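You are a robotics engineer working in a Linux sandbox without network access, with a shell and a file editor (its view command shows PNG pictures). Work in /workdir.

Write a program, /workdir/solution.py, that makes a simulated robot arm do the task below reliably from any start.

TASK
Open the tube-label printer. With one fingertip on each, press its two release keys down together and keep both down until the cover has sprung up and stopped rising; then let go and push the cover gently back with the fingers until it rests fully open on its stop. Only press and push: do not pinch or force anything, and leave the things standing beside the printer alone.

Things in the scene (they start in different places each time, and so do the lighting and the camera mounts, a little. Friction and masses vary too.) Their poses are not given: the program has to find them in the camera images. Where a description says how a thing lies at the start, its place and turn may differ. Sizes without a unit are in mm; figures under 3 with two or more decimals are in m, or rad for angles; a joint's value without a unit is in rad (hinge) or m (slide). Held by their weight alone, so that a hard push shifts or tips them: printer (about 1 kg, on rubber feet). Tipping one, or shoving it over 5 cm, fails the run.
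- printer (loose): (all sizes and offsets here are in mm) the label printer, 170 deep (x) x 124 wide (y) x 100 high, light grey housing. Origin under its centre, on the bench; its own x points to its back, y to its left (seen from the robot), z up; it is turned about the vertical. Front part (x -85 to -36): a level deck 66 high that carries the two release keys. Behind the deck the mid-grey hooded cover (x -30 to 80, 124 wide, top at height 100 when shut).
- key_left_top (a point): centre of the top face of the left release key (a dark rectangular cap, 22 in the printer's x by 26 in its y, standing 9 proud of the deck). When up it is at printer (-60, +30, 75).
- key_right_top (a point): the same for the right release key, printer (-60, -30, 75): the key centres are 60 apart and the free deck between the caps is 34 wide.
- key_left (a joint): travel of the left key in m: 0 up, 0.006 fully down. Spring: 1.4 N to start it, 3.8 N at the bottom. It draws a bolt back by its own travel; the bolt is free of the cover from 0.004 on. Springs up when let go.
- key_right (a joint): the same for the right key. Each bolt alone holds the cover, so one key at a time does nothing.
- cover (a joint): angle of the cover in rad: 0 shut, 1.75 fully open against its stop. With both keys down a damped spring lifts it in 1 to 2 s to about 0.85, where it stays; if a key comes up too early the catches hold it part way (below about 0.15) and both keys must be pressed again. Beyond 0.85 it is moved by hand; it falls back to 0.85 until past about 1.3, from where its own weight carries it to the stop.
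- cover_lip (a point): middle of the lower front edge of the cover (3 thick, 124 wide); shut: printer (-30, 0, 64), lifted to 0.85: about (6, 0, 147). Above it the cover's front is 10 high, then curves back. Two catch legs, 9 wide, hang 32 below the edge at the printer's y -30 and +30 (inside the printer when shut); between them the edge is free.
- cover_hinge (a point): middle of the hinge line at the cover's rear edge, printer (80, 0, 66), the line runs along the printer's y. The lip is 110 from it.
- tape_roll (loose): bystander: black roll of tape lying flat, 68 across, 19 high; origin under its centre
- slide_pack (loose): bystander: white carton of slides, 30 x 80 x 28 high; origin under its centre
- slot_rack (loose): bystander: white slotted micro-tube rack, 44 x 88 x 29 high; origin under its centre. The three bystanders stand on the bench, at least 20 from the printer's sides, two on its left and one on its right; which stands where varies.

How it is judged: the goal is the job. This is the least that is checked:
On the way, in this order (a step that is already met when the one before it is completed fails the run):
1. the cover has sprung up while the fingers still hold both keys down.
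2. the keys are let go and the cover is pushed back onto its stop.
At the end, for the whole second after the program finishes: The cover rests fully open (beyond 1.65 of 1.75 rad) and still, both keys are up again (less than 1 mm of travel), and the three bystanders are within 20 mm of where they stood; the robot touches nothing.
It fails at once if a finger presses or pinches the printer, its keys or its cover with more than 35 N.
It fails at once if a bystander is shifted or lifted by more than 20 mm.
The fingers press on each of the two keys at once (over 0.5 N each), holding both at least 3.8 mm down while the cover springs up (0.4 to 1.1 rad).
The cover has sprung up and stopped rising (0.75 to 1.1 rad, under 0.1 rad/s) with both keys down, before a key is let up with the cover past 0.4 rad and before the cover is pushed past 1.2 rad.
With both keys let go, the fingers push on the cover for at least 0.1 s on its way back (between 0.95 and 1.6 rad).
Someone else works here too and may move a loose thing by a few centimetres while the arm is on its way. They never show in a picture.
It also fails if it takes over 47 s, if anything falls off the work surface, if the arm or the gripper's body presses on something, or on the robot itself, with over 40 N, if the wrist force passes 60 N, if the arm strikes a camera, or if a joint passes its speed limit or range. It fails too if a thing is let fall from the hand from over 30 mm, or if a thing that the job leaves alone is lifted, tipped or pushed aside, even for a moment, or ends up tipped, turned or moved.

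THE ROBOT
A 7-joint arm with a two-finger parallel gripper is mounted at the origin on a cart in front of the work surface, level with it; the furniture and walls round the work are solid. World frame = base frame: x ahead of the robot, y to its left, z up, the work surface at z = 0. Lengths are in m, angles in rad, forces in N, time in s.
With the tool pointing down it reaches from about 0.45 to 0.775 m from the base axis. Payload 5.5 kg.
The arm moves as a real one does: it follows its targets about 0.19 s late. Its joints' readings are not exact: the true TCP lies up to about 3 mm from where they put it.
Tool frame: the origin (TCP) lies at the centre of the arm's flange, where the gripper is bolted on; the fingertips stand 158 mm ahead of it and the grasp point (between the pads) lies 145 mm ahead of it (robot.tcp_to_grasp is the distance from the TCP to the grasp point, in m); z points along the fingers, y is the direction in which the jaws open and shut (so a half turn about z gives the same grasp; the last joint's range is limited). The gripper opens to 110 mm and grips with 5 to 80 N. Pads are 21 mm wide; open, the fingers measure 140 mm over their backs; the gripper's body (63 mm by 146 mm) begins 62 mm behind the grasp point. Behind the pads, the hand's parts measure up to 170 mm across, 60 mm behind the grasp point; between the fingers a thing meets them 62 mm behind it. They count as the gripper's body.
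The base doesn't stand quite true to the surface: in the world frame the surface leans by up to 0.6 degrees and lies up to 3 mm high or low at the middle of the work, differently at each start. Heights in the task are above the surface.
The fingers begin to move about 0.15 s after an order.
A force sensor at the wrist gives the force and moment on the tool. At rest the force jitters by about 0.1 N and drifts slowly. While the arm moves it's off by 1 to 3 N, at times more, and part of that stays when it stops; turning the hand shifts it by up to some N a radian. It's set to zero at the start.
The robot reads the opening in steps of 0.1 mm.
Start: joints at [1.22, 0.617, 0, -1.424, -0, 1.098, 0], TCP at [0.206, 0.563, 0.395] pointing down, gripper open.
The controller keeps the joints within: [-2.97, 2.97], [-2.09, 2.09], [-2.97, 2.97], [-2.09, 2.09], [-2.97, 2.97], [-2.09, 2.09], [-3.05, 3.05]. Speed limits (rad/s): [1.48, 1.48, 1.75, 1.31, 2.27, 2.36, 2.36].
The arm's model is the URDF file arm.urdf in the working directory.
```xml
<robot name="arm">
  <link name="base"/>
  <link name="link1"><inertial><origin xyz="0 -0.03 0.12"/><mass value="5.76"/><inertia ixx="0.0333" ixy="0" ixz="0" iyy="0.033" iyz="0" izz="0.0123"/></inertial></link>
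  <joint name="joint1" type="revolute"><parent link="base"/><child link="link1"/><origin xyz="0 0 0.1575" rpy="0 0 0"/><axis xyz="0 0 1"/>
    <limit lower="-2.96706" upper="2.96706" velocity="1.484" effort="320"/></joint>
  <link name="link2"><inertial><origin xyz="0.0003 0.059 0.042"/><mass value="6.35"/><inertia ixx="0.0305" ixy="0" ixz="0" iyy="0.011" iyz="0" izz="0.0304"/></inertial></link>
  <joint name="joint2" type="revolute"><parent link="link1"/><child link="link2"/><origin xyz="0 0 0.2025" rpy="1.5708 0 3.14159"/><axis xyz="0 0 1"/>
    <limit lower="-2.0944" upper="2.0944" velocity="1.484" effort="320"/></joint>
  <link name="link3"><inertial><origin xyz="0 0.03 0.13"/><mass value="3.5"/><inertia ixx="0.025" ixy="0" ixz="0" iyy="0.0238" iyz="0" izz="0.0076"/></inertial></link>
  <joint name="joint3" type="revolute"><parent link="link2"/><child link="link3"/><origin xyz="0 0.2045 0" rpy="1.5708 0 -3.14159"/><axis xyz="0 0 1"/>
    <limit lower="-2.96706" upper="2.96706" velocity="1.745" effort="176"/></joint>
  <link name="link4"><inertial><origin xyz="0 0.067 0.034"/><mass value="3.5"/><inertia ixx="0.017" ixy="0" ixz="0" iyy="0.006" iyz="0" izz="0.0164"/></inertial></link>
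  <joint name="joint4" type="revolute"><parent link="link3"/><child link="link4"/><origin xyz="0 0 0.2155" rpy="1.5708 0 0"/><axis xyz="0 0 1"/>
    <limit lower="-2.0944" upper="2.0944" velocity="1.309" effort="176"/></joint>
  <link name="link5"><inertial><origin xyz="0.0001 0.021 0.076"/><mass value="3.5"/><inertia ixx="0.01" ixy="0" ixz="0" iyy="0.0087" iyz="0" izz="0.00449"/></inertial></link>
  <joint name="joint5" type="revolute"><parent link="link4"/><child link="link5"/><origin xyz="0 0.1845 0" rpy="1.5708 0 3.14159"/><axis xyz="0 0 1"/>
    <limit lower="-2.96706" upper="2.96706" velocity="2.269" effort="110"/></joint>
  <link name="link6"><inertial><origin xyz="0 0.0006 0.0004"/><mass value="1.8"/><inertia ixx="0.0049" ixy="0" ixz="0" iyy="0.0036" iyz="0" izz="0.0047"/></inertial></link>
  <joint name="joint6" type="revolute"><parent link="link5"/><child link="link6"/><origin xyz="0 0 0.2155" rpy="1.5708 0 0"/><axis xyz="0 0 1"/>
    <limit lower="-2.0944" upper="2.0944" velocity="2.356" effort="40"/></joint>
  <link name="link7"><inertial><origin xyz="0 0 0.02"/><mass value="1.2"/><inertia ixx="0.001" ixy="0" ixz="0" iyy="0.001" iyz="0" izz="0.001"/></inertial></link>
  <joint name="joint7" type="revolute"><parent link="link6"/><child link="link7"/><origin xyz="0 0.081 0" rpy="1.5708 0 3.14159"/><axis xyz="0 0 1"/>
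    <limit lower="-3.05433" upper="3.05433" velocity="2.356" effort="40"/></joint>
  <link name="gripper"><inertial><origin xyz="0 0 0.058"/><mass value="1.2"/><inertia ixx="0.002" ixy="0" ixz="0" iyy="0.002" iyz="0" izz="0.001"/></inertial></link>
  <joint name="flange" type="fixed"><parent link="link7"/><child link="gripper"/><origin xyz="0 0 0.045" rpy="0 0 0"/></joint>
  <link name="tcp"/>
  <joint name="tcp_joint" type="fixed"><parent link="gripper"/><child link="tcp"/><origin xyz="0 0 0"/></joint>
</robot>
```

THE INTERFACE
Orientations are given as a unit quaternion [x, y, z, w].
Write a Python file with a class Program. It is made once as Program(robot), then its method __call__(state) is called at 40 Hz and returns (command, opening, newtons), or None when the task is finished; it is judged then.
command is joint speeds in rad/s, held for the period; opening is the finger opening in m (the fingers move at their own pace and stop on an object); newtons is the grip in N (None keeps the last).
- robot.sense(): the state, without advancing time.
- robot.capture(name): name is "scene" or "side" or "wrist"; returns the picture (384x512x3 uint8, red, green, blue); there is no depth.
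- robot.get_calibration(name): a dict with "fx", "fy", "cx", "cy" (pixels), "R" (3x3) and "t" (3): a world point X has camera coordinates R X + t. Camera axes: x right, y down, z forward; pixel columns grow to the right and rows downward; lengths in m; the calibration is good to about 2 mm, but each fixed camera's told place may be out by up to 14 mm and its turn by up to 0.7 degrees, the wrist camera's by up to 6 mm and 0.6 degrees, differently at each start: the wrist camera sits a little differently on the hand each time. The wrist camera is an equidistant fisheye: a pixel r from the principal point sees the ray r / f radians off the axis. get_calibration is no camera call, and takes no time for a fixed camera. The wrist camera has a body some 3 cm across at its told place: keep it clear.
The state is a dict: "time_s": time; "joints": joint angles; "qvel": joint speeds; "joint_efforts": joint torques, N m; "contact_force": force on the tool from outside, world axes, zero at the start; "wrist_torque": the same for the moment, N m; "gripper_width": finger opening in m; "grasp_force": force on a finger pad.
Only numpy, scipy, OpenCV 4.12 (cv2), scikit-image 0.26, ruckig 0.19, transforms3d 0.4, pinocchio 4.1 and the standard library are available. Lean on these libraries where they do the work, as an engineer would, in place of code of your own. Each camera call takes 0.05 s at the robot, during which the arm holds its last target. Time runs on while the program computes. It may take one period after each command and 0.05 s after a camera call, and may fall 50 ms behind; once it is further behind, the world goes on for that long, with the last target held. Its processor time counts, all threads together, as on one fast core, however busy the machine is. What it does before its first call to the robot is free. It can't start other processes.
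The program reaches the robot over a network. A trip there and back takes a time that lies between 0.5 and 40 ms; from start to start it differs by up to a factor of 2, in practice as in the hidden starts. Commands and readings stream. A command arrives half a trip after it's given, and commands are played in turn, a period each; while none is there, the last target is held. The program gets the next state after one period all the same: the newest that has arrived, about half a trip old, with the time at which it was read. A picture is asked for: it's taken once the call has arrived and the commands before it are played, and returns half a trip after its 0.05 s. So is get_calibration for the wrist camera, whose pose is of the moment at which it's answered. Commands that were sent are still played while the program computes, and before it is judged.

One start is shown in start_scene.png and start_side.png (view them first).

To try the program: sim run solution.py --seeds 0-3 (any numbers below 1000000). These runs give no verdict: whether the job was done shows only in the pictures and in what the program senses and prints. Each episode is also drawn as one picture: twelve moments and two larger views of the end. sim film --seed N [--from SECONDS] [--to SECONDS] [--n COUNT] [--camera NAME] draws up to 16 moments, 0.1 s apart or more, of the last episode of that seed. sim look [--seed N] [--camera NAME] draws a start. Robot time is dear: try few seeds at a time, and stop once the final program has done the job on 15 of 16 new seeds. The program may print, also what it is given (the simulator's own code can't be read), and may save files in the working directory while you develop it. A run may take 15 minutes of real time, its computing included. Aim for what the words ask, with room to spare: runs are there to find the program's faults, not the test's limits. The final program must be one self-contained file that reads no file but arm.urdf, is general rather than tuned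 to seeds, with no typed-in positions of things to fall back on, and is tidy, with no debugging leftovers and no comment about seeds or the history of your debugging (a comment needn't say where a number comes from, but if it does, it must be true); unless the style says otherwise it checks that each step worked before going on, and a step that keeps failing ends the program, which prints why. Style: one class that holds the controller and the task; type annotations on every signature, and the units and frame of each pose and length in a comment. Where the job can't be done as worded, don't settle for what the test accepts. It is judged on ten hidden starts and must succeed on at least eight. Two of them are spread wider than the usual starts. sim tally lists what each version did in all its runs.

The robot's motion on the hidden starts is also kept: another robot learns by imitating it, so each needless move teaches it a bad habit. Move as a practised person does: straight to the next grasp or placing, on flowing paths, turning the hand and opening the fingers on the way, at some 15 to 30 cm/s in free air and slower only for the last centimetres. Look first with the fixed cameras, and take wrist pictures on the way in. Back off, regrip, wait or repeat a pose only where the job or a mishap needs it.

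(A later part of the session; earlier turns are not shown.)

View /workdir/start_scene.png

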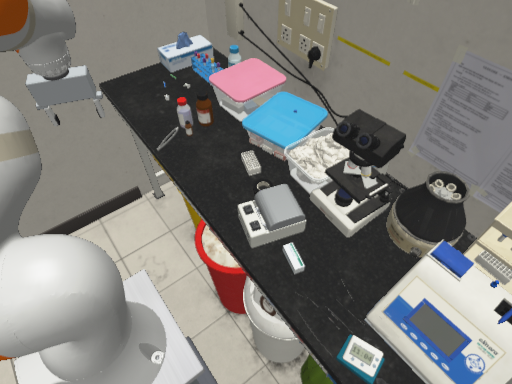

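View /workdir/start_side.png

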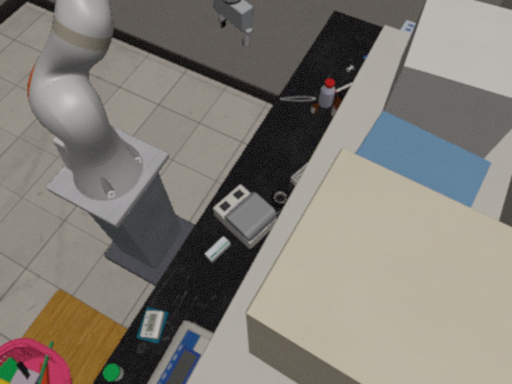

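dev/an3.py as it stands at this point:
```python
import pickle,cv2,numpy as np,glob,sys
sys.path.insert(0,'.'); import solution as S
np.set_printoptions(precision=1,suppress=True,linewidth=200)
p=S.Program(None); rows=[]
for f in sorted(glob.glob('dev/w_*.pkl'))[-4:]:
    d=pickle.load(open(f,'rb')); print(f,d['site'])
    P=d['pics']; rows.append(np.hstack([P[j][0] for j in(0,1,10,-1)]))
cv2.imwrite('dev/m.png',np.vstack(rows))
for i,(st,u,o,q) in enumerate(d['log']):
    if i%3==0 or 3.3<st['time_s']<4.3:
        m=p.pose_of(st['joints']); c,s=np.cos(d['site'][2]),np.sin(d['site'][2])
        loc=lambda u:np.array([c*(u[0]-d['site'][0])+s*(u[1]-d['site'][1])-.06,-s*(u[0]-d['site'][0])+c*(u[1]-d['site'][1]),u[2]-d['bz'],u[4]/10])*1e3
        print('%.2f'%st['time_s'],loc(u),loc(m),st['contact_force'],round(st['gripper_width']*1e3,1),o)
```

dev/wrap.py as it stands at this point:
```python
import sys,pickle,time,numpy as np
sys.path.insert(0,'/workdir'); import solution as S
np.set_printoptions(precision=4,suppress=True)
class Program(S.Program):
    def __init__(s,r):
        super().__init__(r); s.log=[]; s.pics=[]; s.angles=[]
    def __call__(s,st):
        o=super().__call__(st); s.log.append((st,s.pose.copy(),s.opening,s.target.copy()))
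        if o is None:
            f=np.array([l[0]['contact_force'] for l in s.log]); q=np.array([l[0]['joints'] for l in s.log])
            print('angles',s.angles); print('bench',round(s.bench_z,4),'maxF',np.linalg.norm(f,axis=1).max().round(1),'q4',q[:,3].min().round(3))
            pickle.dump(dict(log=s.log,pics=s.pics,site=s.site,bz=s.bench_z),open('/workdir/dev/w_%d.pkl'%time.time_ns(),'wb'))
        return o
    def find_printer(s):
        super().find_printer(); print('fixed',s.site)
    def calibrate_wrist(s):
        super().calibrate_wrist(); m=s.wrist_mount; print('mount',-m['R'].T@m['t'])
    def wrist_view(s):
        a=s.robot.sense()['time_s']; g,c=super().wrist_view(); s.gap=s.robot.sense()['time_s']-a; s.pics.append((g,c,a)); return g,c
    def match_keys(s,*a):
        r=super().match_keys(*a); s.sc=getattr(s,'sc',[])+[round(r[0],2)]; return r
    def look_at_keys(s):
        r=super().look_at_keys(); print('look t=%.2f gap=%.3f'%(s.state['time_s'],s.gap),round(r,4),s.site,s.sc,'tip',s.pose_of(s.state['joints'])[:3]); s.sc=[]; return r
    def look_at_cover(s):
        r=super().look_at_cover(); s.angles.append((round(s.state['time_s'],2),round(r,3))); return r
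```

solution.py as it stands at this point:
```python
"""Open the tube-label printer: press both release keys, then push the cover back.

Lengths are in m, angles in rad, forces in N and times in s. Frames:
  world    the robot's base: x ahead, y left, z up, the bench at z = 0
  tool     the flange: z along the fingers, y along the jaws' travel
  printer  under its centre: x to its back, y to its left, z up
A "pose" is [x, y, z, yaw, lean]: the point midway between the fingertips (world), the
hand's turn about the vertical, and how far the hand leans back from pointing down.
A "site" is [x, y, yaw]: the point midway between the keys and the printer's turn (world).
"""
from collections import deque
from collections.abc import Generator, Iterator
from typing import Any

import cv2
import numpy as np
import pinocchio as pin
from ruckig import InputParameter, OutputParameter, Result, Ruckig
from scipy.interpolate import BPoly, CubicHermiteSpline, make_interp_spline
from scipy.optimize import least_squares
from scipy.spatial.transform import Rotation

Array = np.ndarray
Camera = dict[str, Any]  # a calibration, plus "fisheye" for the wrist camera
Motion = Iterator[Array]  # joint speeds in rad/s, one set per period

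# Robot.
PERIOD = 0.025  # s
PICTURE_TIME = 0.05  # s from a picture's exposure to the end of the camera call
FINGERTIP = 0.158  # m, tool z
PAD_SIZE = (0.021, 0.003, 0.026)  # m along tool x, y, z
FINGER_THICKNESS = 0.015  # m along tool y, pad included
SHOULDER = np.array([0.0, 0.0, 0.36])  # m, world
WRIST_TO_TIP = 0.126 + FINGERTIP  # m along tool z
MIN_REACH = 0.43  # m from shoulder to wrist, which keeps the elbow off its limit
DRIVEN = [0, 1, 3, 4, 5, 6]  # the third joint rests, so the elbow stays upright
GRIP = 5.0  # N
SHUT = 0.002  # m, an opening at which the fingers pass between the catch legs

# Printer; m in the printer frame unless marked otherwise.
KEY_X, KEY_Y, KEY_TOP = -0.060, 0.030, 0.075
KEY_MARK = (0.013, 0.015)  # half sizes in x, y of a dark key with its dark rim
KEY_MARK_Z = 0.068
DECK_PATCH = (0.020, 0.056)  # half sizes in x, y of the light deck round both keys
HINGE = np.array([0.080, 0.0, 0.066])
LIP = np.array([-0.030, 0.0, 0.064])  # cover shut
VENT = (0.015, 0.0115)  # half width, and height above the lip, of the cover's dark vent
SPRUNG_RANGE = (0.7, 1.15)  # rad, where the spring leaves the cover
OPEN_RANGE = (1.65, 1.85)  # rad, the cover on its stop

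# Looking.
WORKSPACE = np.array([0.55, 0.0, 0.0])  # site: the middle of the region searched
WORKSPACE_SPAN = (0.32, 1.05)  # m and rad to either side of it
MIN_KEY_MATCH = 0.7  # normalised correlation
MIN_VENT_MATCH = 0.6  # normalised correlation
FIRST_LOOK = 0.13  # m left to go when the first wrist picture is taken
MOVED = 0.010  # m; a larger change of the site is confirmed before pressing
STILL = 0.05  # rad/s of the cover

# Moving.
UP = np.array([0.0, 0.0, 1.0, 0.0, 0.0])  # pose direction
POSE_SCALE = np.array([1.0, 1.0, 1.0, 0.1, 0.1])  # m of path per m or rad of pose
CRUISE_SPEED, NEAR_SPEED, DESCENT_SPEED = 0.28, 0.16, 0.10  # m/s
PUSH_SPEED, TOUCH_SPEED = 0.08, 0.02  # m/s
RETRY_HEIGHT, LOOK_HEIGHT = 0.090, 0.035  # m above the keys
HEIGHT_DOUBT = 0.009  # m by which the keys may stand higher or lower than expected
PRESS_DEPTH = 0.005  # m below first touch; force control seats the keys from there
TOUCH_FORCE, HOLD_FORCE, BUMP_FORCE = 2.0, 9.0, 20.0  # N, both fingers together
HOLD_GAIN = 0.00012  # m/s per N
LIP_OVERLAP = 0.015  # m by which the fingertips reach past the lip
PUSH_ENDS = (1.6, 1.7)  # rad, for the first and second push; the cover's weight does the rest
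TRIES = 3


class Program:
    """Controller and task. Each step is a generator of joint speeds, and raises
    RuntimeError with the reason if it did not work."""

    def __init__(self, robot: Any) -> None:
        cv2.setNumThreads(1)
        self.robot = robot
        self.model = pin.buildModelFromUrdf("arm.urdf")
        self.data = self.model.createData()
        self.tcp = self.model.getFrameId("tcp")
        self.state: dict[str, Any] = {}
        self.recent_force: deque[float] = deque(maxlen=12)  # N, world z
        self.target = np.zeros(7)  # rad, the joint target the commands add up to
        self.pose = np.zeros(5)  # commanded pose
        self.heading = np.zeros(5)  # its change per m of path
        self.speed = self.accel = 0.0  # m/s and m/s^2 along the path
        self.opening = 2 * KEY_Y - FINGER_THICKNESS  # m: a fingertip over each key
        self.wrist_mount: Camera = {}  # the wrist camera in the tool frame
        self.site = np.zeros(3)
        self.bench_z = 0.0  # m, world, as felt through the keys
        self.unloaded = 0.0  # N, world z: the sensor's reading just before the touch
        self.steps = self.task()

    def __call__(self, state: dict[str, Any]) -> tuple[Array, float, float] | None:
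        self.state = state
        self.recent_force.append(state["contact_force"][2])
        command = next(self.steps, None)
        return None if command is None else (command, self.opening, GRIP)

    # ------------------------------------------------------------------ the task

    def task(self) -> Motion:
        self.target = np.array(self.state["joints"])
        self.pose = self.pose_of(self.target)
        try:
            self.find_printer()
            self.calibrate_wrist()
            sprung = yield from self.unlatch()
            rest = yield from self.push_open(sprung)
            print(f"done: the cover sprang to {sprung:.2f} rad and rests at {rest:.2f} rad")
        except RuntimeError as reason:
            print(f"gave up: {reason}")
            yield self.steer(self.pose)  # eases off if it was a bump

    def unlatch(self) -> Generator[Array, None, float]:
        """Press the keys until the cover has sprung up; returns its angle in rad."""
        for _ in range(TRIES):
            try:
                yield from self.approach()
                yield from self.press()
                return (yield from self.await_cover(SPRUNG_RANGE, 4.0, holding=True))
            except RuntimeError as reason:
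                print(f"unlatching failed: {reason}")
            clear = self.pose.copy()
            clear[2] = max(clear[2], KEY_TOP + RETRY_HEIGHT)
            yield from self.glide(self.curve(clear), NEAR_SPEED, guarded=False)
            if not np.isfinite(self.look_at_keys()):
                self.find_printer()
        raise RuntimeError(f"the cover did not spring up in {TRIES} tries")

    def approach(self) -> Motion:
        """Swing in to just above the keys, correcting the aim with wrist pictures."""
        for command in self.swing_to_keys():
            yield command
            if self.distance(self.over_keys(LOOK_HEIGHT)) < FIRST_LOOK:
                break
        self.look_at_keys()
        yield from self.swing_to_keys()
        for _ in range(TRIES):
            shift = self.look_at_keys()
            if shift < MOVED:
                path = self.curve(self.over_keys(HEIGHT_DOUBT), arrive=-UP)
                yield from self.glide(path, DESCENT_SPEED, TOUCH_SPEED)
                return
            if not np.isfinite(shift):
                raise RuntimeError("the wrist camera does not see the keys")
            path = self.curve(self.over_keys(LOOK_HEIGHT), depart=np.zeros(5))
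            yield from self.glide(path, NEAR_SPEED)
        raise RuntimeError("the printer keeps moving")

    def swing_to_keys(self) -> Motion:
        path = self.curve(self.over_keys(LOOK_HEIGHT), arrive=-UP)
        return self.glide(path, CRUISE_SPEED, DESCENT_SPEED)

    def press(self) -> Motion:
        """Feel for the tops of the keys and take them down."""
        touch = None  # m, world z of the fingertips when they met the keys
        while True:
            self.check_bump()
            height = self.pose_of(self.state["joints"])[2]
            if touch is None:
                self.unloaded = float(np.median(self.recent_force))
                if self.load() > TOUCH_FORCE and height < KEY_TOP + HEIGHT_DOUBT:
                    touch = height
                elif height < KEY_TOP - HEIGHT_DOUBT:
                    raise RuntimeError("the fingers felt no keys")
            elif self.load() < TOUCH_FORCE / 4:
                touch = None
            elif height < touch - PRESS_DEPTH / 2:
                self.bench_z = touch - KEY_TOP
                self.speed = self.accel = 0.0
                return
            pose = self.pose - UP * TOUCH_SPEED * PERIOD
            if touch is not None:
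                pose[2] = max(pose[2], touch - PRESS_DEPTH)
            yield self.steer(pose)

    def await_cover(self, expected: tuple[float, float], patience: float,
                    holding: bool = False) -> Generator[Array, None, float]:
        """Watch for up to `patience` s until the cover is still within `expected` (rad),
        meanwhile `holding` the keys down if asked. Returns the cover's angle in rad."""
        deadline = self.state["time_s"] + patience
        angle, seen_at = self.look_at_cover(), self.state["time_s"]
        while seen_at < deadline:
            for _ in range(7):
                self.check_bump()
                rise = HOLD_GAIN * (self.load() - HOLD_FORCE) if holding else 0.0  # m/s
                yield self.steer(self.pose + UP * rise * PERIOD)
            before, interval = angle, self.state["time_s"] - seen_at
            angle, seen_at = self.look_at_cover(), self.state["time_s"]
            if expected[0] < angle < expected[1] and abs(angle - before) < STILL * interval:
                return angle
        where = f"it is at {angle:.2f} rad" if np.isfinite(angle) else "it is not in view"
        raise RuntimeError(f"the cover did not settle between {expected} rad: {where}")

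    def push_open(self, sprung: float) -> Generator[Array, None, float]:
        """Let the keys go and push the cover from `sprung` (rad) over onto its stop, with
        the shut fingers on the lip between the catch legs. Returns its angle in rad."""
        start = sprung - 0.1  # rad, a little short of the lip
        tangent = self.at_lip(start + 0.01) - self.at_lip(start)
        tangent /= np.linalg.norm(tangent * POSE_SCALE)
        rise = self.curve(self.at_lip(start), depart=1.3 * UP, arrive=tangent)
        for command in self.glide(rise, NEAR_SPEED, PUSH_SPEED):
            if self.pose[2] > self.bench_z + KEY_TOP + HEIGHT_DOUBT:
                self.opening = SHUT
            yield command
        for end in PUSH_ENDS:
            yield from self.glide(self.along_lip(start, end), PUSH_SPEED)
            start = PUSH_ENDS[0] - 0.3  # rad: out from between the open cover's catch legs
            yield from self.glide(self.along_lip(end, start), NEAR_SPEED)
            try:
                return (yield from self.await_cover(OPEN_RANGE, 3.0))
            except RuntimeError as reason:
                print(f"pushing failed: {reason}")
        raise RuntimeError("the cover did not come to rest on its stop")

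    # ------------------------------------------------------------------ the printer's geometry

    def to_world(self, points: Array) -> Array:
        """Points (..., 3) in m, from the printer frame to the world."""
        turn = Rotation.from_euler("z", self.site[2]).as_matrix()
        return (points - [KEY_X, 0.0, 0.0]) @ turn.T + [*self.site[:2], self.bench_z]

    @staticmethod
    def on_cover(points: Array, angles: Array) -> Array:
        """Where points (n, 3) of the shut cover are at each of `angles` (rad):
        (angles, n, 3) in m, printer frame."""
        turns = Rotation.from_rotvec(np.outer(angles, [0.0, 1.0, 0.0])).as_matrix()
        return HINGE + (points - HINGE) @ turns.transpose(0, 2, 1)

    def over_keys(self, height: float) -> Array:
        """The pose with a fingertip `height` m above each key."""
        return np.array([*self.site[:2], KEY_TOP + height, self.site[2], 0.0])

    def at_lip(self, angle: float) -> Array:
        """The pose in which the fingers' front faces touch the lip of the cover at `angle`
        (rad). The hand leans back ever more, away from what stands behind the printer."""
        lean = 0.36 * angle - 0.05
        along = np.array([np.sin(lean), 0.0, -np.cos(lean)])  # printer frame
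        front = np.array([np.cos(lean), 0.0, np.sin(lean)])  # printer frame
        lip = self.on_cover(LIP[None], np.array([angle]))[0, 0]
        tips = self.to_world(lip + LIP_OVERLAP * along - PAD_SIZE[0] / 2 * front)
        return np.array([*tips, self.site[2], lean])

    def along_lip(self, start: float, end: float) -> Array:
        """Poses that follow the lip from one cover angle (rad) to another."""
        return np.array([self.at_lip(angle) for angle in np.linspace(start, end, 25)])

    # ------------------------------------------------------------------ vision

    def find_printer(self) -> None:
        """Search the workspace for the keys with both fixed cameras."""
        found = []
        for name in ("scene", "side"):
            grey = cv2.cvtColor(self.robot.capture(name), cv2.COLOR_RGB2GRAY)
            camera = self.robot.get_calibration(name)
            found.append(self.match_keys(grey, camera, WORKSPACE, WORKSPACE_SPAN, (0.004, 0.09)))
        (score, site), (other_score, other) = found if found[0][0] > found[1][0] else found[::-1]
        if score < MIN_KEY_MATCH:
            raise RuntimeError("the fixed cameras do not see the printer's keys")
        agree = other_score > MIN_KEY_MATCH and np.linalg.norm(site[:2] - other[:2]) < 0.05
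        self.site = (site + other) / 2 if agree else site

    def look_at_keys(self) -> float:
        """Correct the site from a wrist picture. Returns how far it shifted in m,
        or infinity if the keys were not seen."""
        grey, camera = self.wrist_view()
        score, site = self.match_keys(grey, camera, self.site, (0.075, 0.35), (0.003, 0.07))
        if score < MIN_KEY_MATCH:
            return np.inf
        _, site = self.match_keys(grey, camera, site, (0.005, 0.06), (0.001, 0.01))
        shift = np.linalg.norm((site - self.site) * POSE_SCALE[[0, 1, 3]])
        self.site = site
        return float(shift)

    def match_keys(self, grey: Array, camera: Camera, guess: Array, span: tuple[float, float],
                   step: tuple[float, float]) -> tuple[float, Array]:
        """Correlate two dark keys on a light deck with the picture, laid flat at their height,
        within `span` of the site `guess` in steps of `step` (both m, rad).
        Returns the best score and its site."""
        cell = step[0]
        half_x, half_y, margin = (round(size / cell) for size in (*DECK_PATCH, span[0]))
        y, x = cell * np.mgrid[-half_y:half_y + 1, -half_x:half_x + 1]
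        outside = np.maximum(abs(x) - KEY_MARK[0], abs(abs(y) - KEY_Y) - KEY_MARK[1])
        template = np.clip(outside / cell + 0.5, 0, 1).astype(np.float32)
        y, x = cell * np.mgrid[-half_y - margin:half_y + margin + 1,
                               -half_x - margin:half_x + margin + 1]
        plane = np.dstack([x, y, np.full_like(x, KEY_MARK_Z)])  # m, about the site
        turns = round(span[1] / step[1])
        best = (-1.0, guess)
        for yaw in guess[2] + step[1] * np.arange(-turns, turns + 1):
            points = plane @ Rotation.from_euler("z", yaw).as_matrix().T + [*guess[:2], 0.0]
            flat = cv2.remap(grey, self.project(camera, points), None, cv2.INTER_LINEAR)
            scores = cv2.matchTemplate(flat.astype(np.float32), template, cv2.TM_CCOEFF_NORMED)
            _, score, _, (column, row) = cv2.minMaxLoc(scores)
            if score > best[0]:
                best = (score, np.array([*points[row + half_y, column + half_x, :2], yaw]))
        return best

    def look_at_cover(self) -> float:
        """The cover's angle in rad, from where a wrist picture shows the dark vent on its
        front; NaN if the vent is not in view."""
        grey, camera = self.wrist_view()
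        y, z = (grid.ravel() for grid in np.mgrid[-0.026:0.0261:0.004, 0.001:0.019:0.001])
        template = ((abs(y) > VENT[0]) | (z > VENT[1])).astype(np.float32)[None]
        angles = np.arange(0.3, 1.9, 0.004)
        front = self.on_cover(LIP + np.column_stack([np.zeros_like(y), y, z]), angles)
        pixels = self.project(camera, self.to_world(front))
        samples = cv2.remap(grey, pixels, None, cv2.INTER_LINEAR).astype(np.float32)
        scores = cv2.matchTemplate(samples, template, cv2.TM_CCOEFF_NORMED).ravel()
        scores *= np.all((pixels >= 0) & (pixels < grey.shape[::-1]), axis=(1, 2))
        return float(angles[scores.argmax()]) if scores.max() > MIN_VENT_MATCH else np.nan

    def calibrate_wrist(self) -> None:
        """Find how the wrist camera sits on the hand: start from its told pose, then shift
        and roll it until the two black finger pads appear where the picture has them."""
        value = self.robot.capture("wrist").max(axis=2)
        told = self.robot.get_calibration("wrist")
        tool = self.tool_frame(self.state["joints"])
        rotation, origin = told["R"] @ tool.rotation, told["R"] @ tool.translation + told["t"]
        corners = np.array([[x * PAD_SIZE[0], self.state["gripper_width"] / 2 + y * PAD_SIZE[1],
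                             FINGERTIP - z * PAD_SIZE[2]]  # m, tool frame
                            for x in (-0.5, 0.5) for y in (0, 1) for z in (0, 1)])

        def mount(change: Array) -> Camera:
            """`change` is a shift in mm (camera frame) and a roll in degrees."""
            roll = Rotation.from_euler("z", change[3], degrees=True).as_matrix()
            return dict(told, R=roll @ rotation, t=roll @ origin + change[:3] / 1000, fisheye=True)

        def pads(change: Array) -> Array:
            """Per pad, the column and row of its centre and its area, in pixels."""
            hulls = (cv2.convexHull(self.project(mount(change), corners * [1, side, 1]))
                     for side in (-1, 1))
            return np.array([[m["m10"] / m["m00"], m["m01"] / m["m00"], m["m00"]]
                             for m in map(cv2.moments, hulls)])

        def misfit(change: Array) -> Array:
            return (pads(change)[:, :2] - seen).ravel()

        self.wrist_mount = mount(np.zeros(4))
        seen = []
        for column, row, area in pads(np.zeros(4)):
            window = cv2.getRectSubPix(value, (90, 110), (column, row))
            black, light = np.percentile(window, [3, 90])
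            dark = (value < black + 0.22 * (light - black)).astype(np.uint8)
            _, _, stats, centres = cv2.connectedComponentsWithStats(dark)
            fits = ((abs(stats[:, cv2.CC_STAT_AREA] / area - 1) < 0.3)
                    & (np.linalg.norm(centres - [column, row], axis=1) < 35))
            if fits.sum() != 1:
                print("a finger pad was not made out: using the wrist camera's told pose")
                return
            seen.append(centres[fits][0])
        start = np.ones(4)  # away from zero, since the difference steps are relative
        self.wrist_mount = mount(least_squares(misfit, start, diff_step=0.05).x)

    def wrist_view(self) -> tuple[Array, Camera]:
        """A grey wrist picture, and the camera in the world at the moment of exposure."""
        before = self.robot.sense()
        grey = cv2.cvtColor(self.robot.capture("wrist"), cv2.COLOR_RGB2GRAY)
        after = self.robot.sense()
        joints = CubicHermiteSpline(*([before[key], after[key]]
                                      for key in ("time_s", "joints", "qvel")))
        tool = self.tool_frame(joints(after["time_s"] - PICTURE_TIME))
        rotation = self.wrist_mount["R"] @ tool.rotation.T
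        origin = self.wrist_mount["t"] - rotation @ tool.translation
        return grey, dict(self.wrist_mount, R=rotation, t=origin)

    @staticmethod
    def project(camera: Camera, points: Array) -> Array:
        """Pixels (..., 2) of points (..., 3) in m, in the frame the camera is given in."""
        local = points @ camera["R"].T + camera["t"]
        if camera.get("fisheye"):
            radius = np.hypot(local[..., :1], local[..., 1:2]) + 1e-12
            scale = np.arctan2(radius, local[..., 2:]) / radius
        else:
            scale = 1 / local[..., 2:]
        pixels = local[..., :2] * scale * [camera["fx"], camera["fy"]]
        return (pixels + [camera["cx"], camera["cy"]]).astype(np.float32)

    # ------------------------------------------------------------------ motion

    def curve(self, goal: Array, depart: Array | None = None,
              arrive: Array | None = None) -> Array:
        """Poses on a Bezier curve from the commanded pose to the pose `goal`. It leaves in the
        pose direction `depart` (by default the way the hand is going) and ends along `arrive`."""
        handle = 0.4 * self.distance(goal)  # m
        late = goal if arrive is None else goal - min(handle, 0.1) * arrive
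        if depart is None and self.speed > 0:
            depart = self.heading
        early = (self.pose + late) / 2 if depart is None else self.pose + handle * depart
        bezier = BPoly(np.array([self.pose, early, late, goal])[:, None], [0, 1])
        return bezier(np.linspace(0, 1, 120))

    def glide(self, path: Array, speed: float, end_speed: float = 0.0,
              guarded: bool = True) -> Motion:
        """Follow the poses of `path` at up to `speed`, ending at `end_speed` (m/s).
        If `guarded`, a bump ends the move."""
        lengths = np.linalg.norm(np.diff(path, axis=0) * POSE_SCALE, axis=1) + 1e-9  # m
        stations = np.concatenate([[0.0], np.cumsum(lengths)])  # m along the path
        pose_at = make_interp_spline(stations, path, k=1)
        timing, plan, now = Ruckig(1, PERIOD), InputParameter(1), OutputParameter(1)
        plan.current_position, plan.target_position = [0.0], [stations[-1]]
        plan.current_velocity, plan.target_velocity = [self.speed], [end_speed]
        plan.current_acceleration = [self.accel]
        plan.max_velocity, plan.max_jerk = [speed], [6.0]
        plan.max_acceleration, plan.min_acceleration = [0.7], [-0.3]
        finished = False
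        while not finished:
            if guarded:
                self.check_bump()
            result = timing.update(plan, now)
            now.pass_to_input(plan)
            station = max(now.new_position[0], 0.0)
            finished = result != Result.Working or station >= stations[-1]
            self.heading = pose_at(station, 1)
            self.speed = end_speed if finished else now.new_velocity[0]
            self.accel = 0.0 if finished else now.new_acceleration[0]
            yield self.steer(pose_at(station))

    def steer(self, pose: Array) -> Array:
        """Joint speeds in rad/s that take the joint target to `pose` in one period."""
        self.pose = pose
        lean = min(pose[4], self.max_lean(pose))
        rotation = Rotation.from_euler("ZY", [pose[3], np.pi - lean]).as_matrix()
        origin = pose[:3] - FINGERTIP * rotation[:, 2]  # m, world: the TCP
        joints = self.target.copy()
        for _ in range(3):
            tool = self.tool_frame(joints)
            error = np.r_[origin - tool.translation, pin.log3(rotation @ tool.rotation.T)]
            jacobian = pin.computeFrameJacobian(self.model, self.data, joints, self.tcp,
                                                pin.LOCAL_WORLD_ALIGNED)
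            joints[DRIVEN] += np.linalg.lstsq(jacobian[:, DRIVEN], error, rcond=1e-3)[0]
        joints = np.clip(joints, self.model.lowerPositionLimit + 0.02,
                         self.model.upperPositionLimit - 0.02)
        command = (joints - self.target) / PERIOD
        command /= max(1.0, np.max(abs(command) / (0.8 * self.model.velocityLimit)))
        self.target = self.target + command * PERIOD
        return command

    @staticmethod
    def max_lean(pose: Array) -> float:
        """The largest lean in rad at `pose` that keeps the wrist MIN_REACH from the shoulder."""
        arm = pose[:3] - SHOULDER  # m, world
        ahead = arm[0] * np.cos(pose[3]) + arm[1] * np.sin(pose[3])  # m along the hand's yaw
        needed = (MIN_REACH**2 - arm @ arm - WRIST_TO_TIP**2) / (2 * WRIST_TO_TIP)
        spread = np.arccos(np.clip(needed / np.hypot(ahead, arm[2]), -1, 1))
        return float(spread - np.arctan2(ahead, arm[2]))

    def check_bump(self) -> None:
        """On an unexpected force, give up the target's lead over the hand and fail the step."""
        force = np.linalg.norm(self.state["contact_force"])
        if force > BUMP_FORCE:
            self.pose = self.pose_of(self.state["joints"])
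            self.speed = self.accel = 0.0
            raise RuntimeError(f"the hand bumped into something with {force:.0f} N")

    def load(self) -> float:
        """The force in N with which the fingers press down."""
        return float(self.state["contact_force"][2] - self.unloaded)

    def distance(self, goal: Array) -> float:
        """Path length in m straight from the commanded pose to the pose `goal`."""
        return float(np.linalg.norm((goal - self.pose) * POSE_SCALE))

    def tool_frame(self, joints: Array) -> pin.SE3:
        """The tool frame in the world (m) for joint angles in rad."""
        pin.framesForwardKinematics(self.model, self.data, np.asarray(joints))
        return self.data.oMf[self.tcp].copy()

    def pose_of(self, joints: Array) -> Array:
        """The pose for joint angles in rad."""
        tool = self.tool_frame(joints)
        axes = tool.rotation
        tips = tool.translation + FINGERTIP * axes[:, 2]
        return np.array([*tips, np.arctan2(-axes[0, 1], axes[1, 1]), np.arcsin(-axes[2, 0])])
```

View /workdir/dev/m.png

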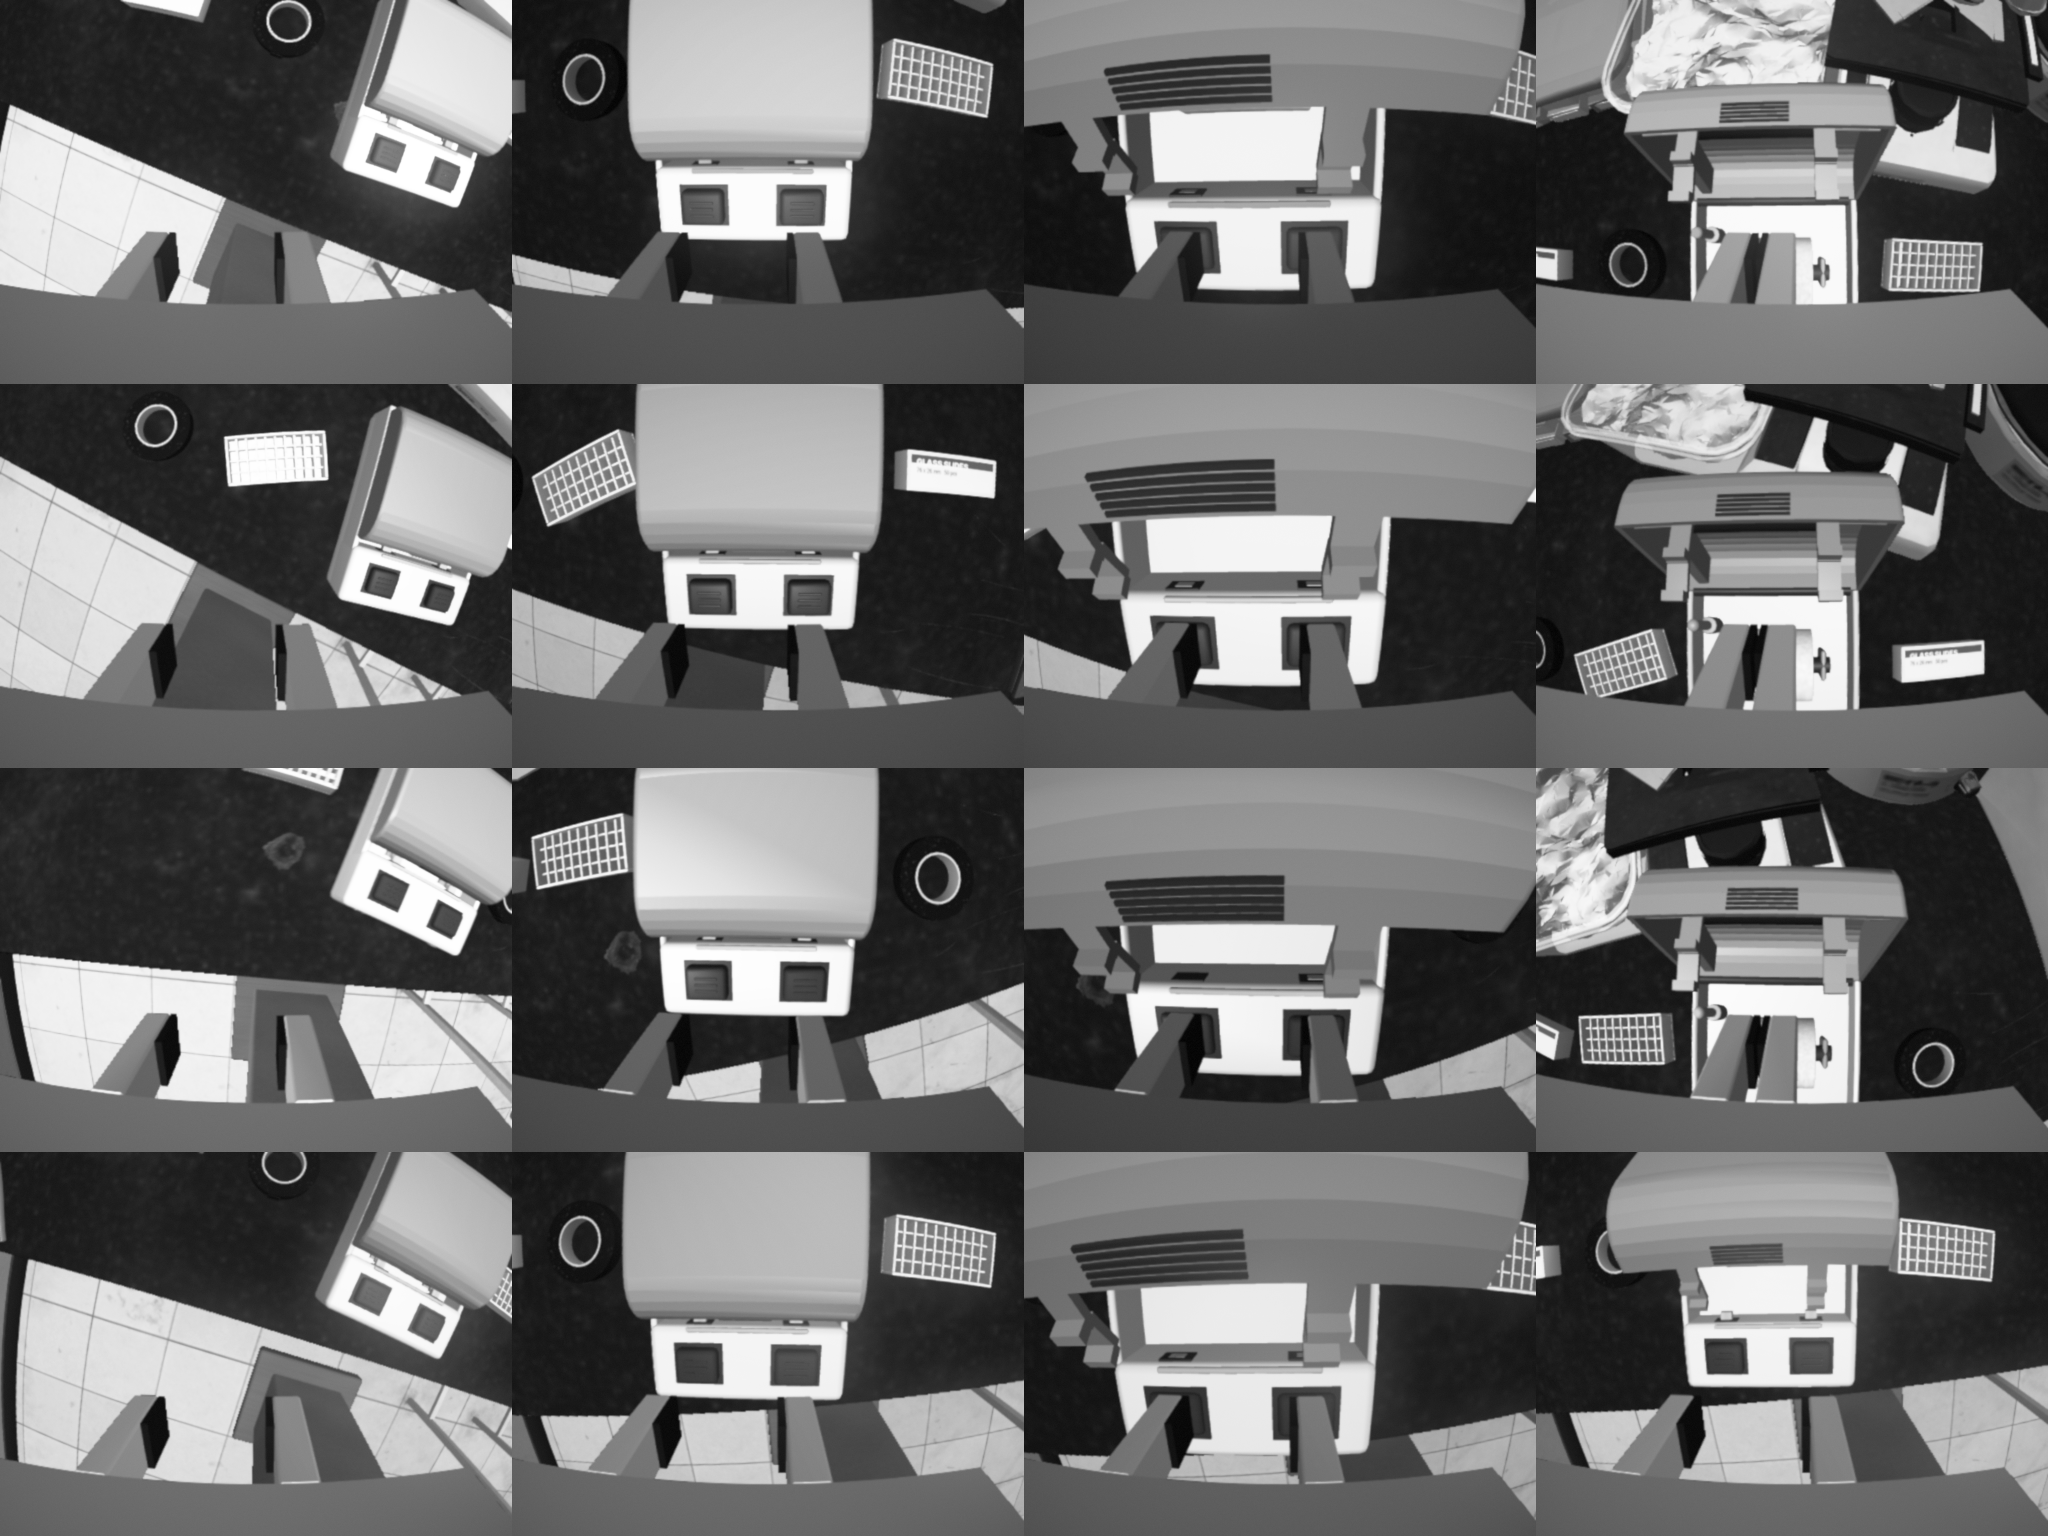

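```bash
cd /workdir; python - <<'E'
s=open('solution.py').read()
s=s.replace('''        samples = cv2.remap(grey, pixels, None, cv2.INTER_LINEAR).astype(np.float32)
        scores = cv2.matchTemplate(samples, template, cv2.TM_CCOEFF_NORMED).ravel()
        scores *= np.all((pixels >= 0) & (pixels < grey.shape[::-1]), axis=(1, 2))
''','''        samples = cv2.remap(grey, pixels, None, cv2.INTER_LINEAR, borderMode=cv2.BORDER_REPLICATE)
        scores = cv2.matchTemplate(samples.astype(np.float32), template, cv2.TM_CCOEFF_NORMED)
        in_view = np.all((pixels >= 0) & (pixels < grey.shape[::-1]), axis=2).mean(axis=1)
        scores = scores.ravel() * (in_view > 0.5)
''')
s=s.replace("FIRST_LOOK = 0.13","FIRST_LOOK = 0.11").replace("PRESS_DEPTH = 0.005 ","PRESS_DEPTH = 0.0054 ")
open('solution.py','w').write(s)
E
cat > dev/an4.py <<'E'
import pickle,cv2,numpy as np,glob,sys
sys.path.insert(0,'.'); import solution as S
np.set_printoptions(precision=1,suppress=True,linewidth=200)
p=S.Program(None); A=np.arange(.3,1.9,.004)
om=cv2.matchTemplate
def mt(*a):
    global last; last=om(*a); return last
cv2.matchTemplate=mt
N=int(sys.argv[1])
for f in sorted(glob.glob('dev/w_*.pkl'))[-N:]:
    d=pickle.load(open(f,'rb')); p.site=d['site']; p.bench_z=d['bz']; o=[]
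    for g,c,t in d['pics'][2:14]:
        p.wrist_view=lambda:(g,c); a=p.look_at_cover(); sc=last.ravel(); far=abs(A-A[sc.argmax()])>.15
        o.append('%.2f(%.2f/%.2f)'%(a,sc.max(),sc[far].max()))
    print(' '.join(o[-7:]))
    c,s=np.cos(d['site'][2]),np.sin(d['site'][2])
    loc=lambda u:np.array([c*(u[0]-d['site'][0])+s*(u[1]-d['site'][1])-.06,-s*(u[0]-d['site'][0])+c*(u[1]-d['site'][1]),u[2]-d['bz'],u[4]/10])*1e3
    L=[(st,loc(p.pose_of(st['joints'])),loc(u)) for st,u,o,q in d['log'] if o<.01]
    if not L: continue
    a=next(l for l in L if l[0]['gripper_width']<.0445); b=next(l for l in L if l[0]['gripper_width']<.012)
    print('   starts closing at',a[1],' <12mm at',b[1],'furthest',max(L,key=lambda l:l[1][0])[1],'maxF pushing',max(np.linalg.norm(l[0]['contact_force']) for l in L[12:]).round(1)); keep=L
if len(sys.argv)>2:
    for st,m,u in keep[::4]: print('%.2f'%st['time_s'],u,m,st['contact_force'],round(st['gripper_width']*1e3,1))
E
python dev/an4.py 4 v
```

```bash
cd /workdir; sim film --seed 3 --from 6.2 --to 9.6 --n 12 --camera scene
```

```text
0.61(0.94/0.37) 0.72(0.97/0.48) 0.81(0.94/0.49) 0.86(0.92/0.45) 0.86(0.92/0.45) 1.78(0.85/0.58) 1.77(0.85/0.58)
   starts closing at [-57.   -0.   84.    1.3]  <12mm at [-47.6  -0.   96.4   5.2] furthest [ 78.3   0.  157.7  52.2] maxF pushing 2.1
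0.56(0.98/0.36) 0.68(0.99/0.41) 0.78(0.98/0.41) 0.83(0.95/0.42) 0.83(0.95/0.42) 1.75(0.86/0.65) 1.75(0.86/0.63)
   starts closing at [-56.6  -0.   83.8   1.4]  <12mm at [-46.8   0.   95.7   5.4] furthest [ 78.6   0.1 157.7  52.3] maxF pushing 2.3
0.56(0.98/0.50) 0.68(0.99/0.32) 0.78(0.99/0.42) 0.83(0.97/0.42) 0.83(0.97/0.43) 1.74(0.92/0.64) 1.75(0.91/0.61)
   starts closing at [-56.6  -0.   83.9   1.4]  <12mm at [-46.8  -0.1  95.8   5.4] furthest [ 78.4  -0.1 157.7  52.2] maxF pushing 2.4
0.76(0.97/0.36) 0.85(0.91/0.38) 0.86(0.91/0.39) 0.86(0.91/0.39) 0.86(0.91/0.39) 0.86(0.91/0.39) 0.86(0.91/0.39)
6.48 [-57.5   0.   86.    1. ] [-60.    0.   71.5   0. ] [-1.5  0.9  4.5] 45.0
6.58 [-48.7   0.   98.2   4.7] [-59.3  -0.   77.    0.3] [ 0.  -0.5 -1.7] 45.0
6.68 [-35.7   0.  105.5  10.2] [-55.2   0.   86.4   1.9] [-0.8  0.3 -1.2] 35.9
6.78 [-23.9   0.  111.1  15.3] [-46.8  -0.1  95.8   5.4] [ 0.4  0.4 -0.1] 8.0
6.88 [-15.2   0.  116.7  19.1] [-36.1  -0.2 103.3  10. ] [ 0.6 -0.6  1.6] 2.8
6.98 [ -9.3  -0.  122.1  21.8] [-25.8  -0.3 109.7  14.4] [ 0.7 -0.7  0.7] 2.1
7.08 [ -5.1   0.  126.1  23.6] [-17.4  -0.3 115.5  18.1] [0.  0.2 0.6] 2.0
7.18 [  0.7   0.  131.1  26.1] [-11.3  -0.2 120.6  20.9] [ 0.1 -0.2  0.1] 2.0
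7.28 [  6.8   0.  135.6  28.5] [ -5.6  -0.2 125.5  23.4] [-0.5 -0.6  1. ] 2.0
7.38 [ 13.2   0.  139.8  30.9] [  0.2  -0.2 130.3  25.8] [-1.1  0.1 -0.5] 2.0
7.48 [ 19.8  -0.  143.6  33.3] [  6.3  -0.2 134.9  28.2] [-0.1 -0.4 -0.4] 2.0
7.58 [ 26.7  -0.  146.9  35.7] [ 12.7  -0.2 139.   30.6] [ 0.  -0.5  0.6] 2.0
7.68 [ 33.8  -0.  149.8  38.1] [ 19.3  -0.2 142.9  33. ] [-0.2 -0.9 -0. ] 2.0
7.78 [ 41.    0.  152.3  40.5] [ 26.1  -0.2 146.2  35.4] [-1.6  0.  -0.8] 2.0
7.88 [ 48.4  -0.  154.3  42.8] [ 33.2  -0.2 149.2  37.8] [-0.9 -1.   0.3] 2.0
7.98 [ 55.8  -0.  155.8  45.2] [ 40.4  -0.3 151.7  40.2] [-0.9  0.3  0.5] 2.0
8.08 [ 63.4  -0.  157.   47.6] [ 47.8  -0.3 153.8  42.6] [-0.7  0.4  0.6] 2.0
8.18 [ 70.9   0.  157.6  49.9] [ 55.2  -0.4 155.4  45. ] [-0.3 -0.8  0.5] 2.0
8.28 [ 76.6  -0.  157.8  51.6] [ 62.8  -0.5 156.6  47.3] [-0.8 -0.1  0.1] 2.0
8.38 [ 79.3  -0.  157.8  52.5] [ 69.7  -0.4 157.3  49.5] [ 0.1 -0.2  0.1] 2.0
8.48 [ 79.6   0.  157.8  52.6] [ 74.8  -0.3 157.6  51.1] [ 0.8 -0.7 -0.2] 2.0
8.58 [ 77.8   0.  157.8  52. ] [ 77.7  -0.2 157.7  52. ] [ 0.2 -0.5 -0.7] 2.0
8.68 [ 70.3   0.  157.6  49.7] [ 78.3  -0.1 157.7  52.2] [ 0.4 -0.3 -0.3] 2.0
8.78 [ 60.4  -0.  156.6  46.6] [ 75.6  -0.1 157.7  51.3] [ 0.3 -0.6 -0.3] 2.0
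8.88 [ 52.5  -0.  155.2  44.1] [ 69.3  -0.4 157.3  49.4] [-0.2 -0.2  0. ] 2.0
8.98 [ 47.5   0.  154.1  42.5] [ 61.5  -0.5 156.4  46.9] [-0.7 -0.4  0.4] 2.0
9.08 [ 45.3   0.  153.5  41.8] [ 54.5  -0.4 155.3  44.8] [-0.2 -0.4 -0.2] 2.0
9.18 [ 45.1  -0.  153.5  41.8] [ 49.6  -0.2 154.4  43.2] [ 0.1  0.  -0.6] 2.0
9.34 [ 45.1  -0.  153.5  41.8] [ 46.2  -0.1 153.7  42.1] [-0.   0.1  0.2] 2.0
```

```text
picture: /workdir/pics/part_0_3.png
```

View /workdir/pics/part_0_3.png

View /workdir/pics/film_6_3.png

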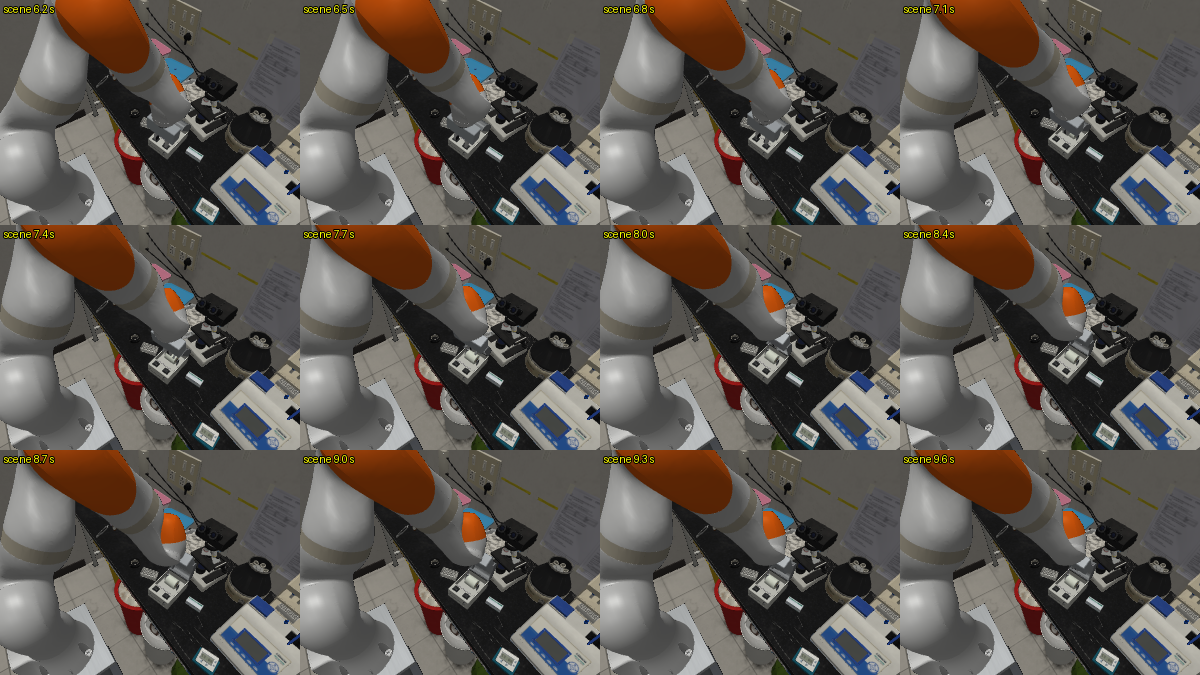

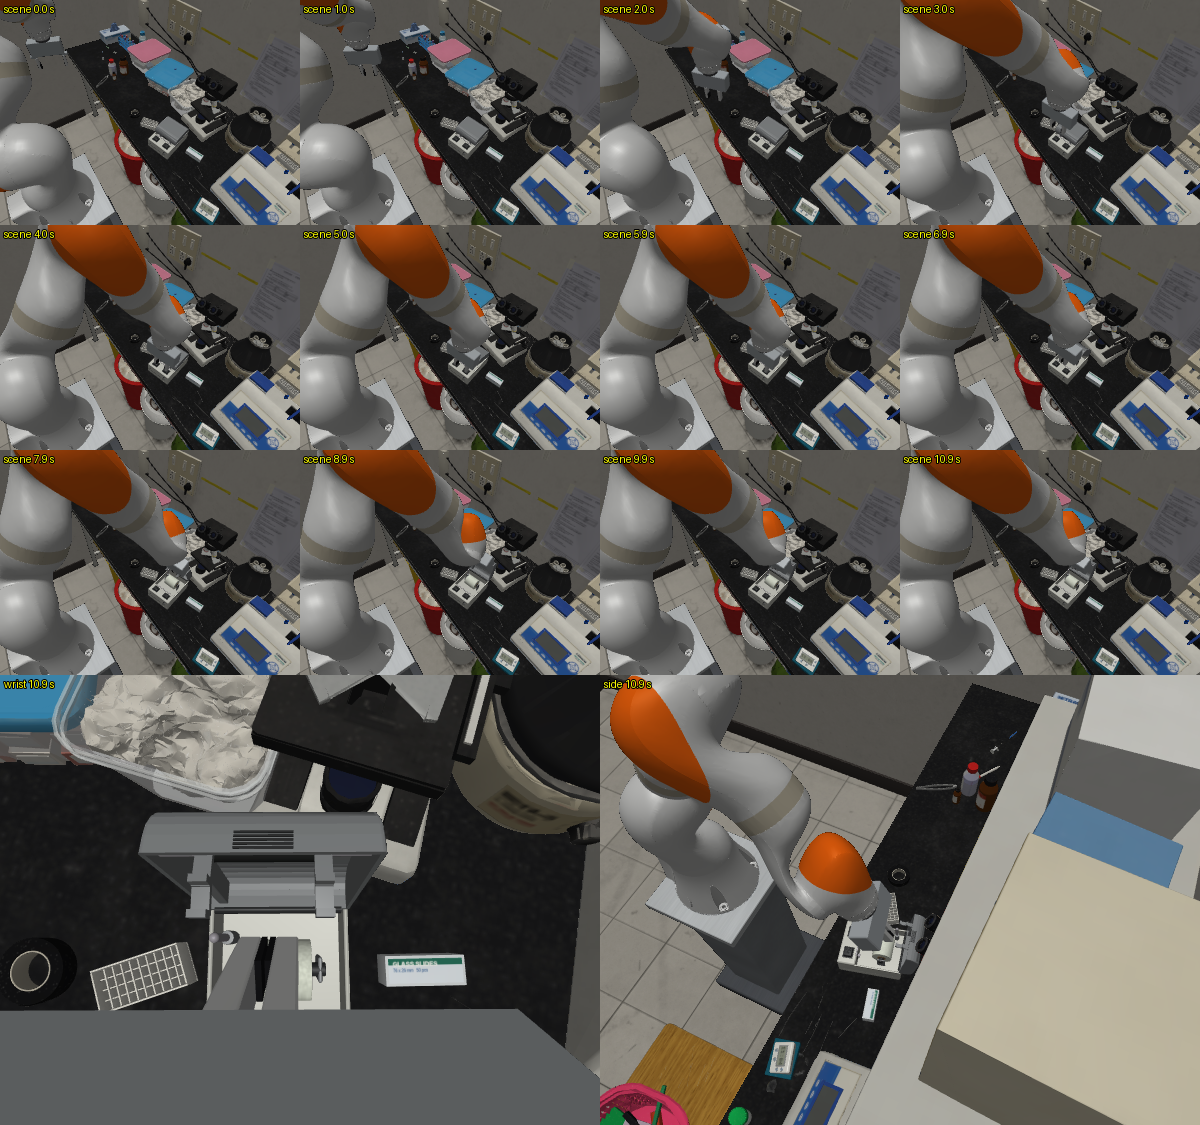

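```bash
cd /workdir; sed -i "s/print('angles',s.angles)/print('angles',s.angles[-5:])/" dev/wrap.py; sim run dev/wrap.py --seeds 5-10 | grep -v drawn
```

```text
seed 5: ran (10.46 s)
  peaks (forces smoothed over 0.04 s; joint_speed as a share of its limit): {'wrist_N': 8.98, 'joint_speed': 0.53}
  printed:
    fixed [ 0.4254  0.0655 -0.09  ]
    mount [-0.0652 -0.0152  0.0184]
    look t=2.15 gap=0.050 0.0017 [ 0.4264  0.0664 -0.1   ] [0.94, 0.94, 0.89, 0.97] tip [0.3769 0.1785 0.1957]
    look t=2.83 gap=0.050 0.002 [ 0.4284  0.0662 -0.1   ] [0.91, 0.96] tip [0.4241 0.0721 0.1307]
    done: the cover sprang to 0.84 rad and rests at 1.76 rad
    angles [(5.43, 0.808), (5.66, 0.84), (5.88, 0.84), (8.88, 1.756), (9.11, 1.756)]
    bench -0.0008 maxF 9.2 q4 -2.039
seed 6: ran (10.53 s)
  peaks (forces smoothed over 0.04 s; joint_speed as a share of its limit): {'wrist_N': 7.44, 'joint_speed': 0.44}
  printed:
    fixed [ 0.482 -0.068  0.   ]
    mount [-0.0697 -0.0151  0.0252]
    look t=2.62 gap=0.050 0.0181 [ 0.471 -0.082  0.03 ] [0.95, 0.92, 0.94, 0.98] tip [0.4303 0.0533 0.1911]
    look t=3.35 gap=0.050 0.0022 [ 0.4719 -0.0799  0.03  ] [0.89, 0.97] tip [ 0.4703 -0.0752  0.1293]
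    done: the cover sprang to 0.86 rad and rests at 1.78 rad
    angles [(5.53, 0.772), (5.76, 0.86), (5.98, 0.864), (8.96, 1.776), (9.18, 1.776)]
    bench 0.0032 maxF 7.6 q4 -2.02
seed 7: ran (9.98 s)
  peaks (forces smoothed over 0.04 s; joint_speed as a share of its limit): {'wrist_N': 6.93, 'joint_speed': 0.35}
  printed:
    fixed [ 0.4519  0.1993 -0.36  ]
    mount [-0.0697 -0.0185  0.0224]
    look t=1.82 gap=0.050 0.0094 [ 0.4564  0.1912 -0.38  ] [0.93, 0.94, 0.95, 0.98] tip [0.3872 0.2971 0.2006]
    look t=2.52 gap=0.050 0.0014 [ 0.4567  0.1922 -0.37  ] [0.94, 0.98] tip [0.4532 0.1968 0.1318]
    done: the cover sprang to 0.86 rad and rests at 1.77 rad
    angles [(4.96, 0.796), (5.18, 0.856), (5.41, 0.856), (8.41, 1.768), (8.63, 1.768)]
    bench 0.003 maxF 7.2 q4 -1.864
seed 8: ran (10.08 s)
  peaks (forces smoothed over 0.04 s; joint_speed as a share of its limit): {'wrist_N': 7.41, 'joint_speed': 0.37}
  printed:
    fixed [0.4829 0.1599 0.27  ]
    mount [-0.0711 -0.0185  0.0222]
    look t=1.93 gap=0.050 0.0129 [0.4778 0.1701 0.21  ] [0.94, 0.92, 0.96, 0.98] tip [0.4126 0.2643 0.1995]
    look t=2.55 gap=0.050 0.0014 [0.4786 0.1713 0.21  ] [0.92, 0.99] tip [0.4742 0.1755 0.1338]
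    done: the cover sprang to 0.85 rad and rests at 1.76 rad
    angles [(5.08, 0.812), (5.31, 0.848), (5.53, 0.852), (8.51, 1.76), (8.73, 1.764)]
    bench 0.0008 maxF 7.6 q4 -1.837
seed 9: ran (10.82 s)
  peaks (forces smoothed over 0.04 s; joint_speed as a share of its limit): {'wrist_N': 7.18, 'joint_speed': 0.47}
  printed:
    fixed [ 0.4201 -0.074   0.09  ]
    mount [-0.0697 -0.0142  0.0226]
    look t=2.58 gap=0.058 0.0125 [ 0.4271 -0.0844  0.09  ] [0.96, 0.89, 0.96, 0.98] tip [0.3806 0.048  0.1908]
    look t=3.31 gap=0.050 0.0041 [ 0.4277 -0.0803  0.09  ] [0.89, 0.97] tip [ 0.425  -0.0783  0.1288]
    done: the cover sprang to 0.84 rad and rests at 1.76 rad
    angles [(5.78, 0.788), (6.01, 0.836), (6.23, 0.836), (9.24, 1.752), (9.47, 1.756)]
    bench 0.0016 maxF 7.5 q4 -2.039
seed 10: ran (10.52 s)
  peaks (forces smoothed over 0.04 s; joint_speed as a share of its limit): {'wrist_N': 7.27, 'joint_speed': 0.42}
  printed:
    fixed [0.4719 0.0234 0.135 ]
    mount [-0.073  -0.0207  0.0182]
    look t=2.33 gap=0.058 0.0188 [0.4694 0.0049 0.115 ] [0.93, 0.92, 0.97, 0.97] tip [0.4167 0.1384 0.1939]
    look t=3.06 gap=0.050 0.0025 [0.4702 0.007  0.125 ] [0.93, 0.97] tip [0.4677 0.0121 0.1311]
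    done: the cover sprang to 0.85 rad and rests at 1.76 rad
    angles [(5.51, 0.836), (5.73, 0.856), (5.96, 0.852), (8.94, 1.764), (9.17, 1.764)]
    bench 0.0024 maxF 7.4 q4 -1.972
6 run
```

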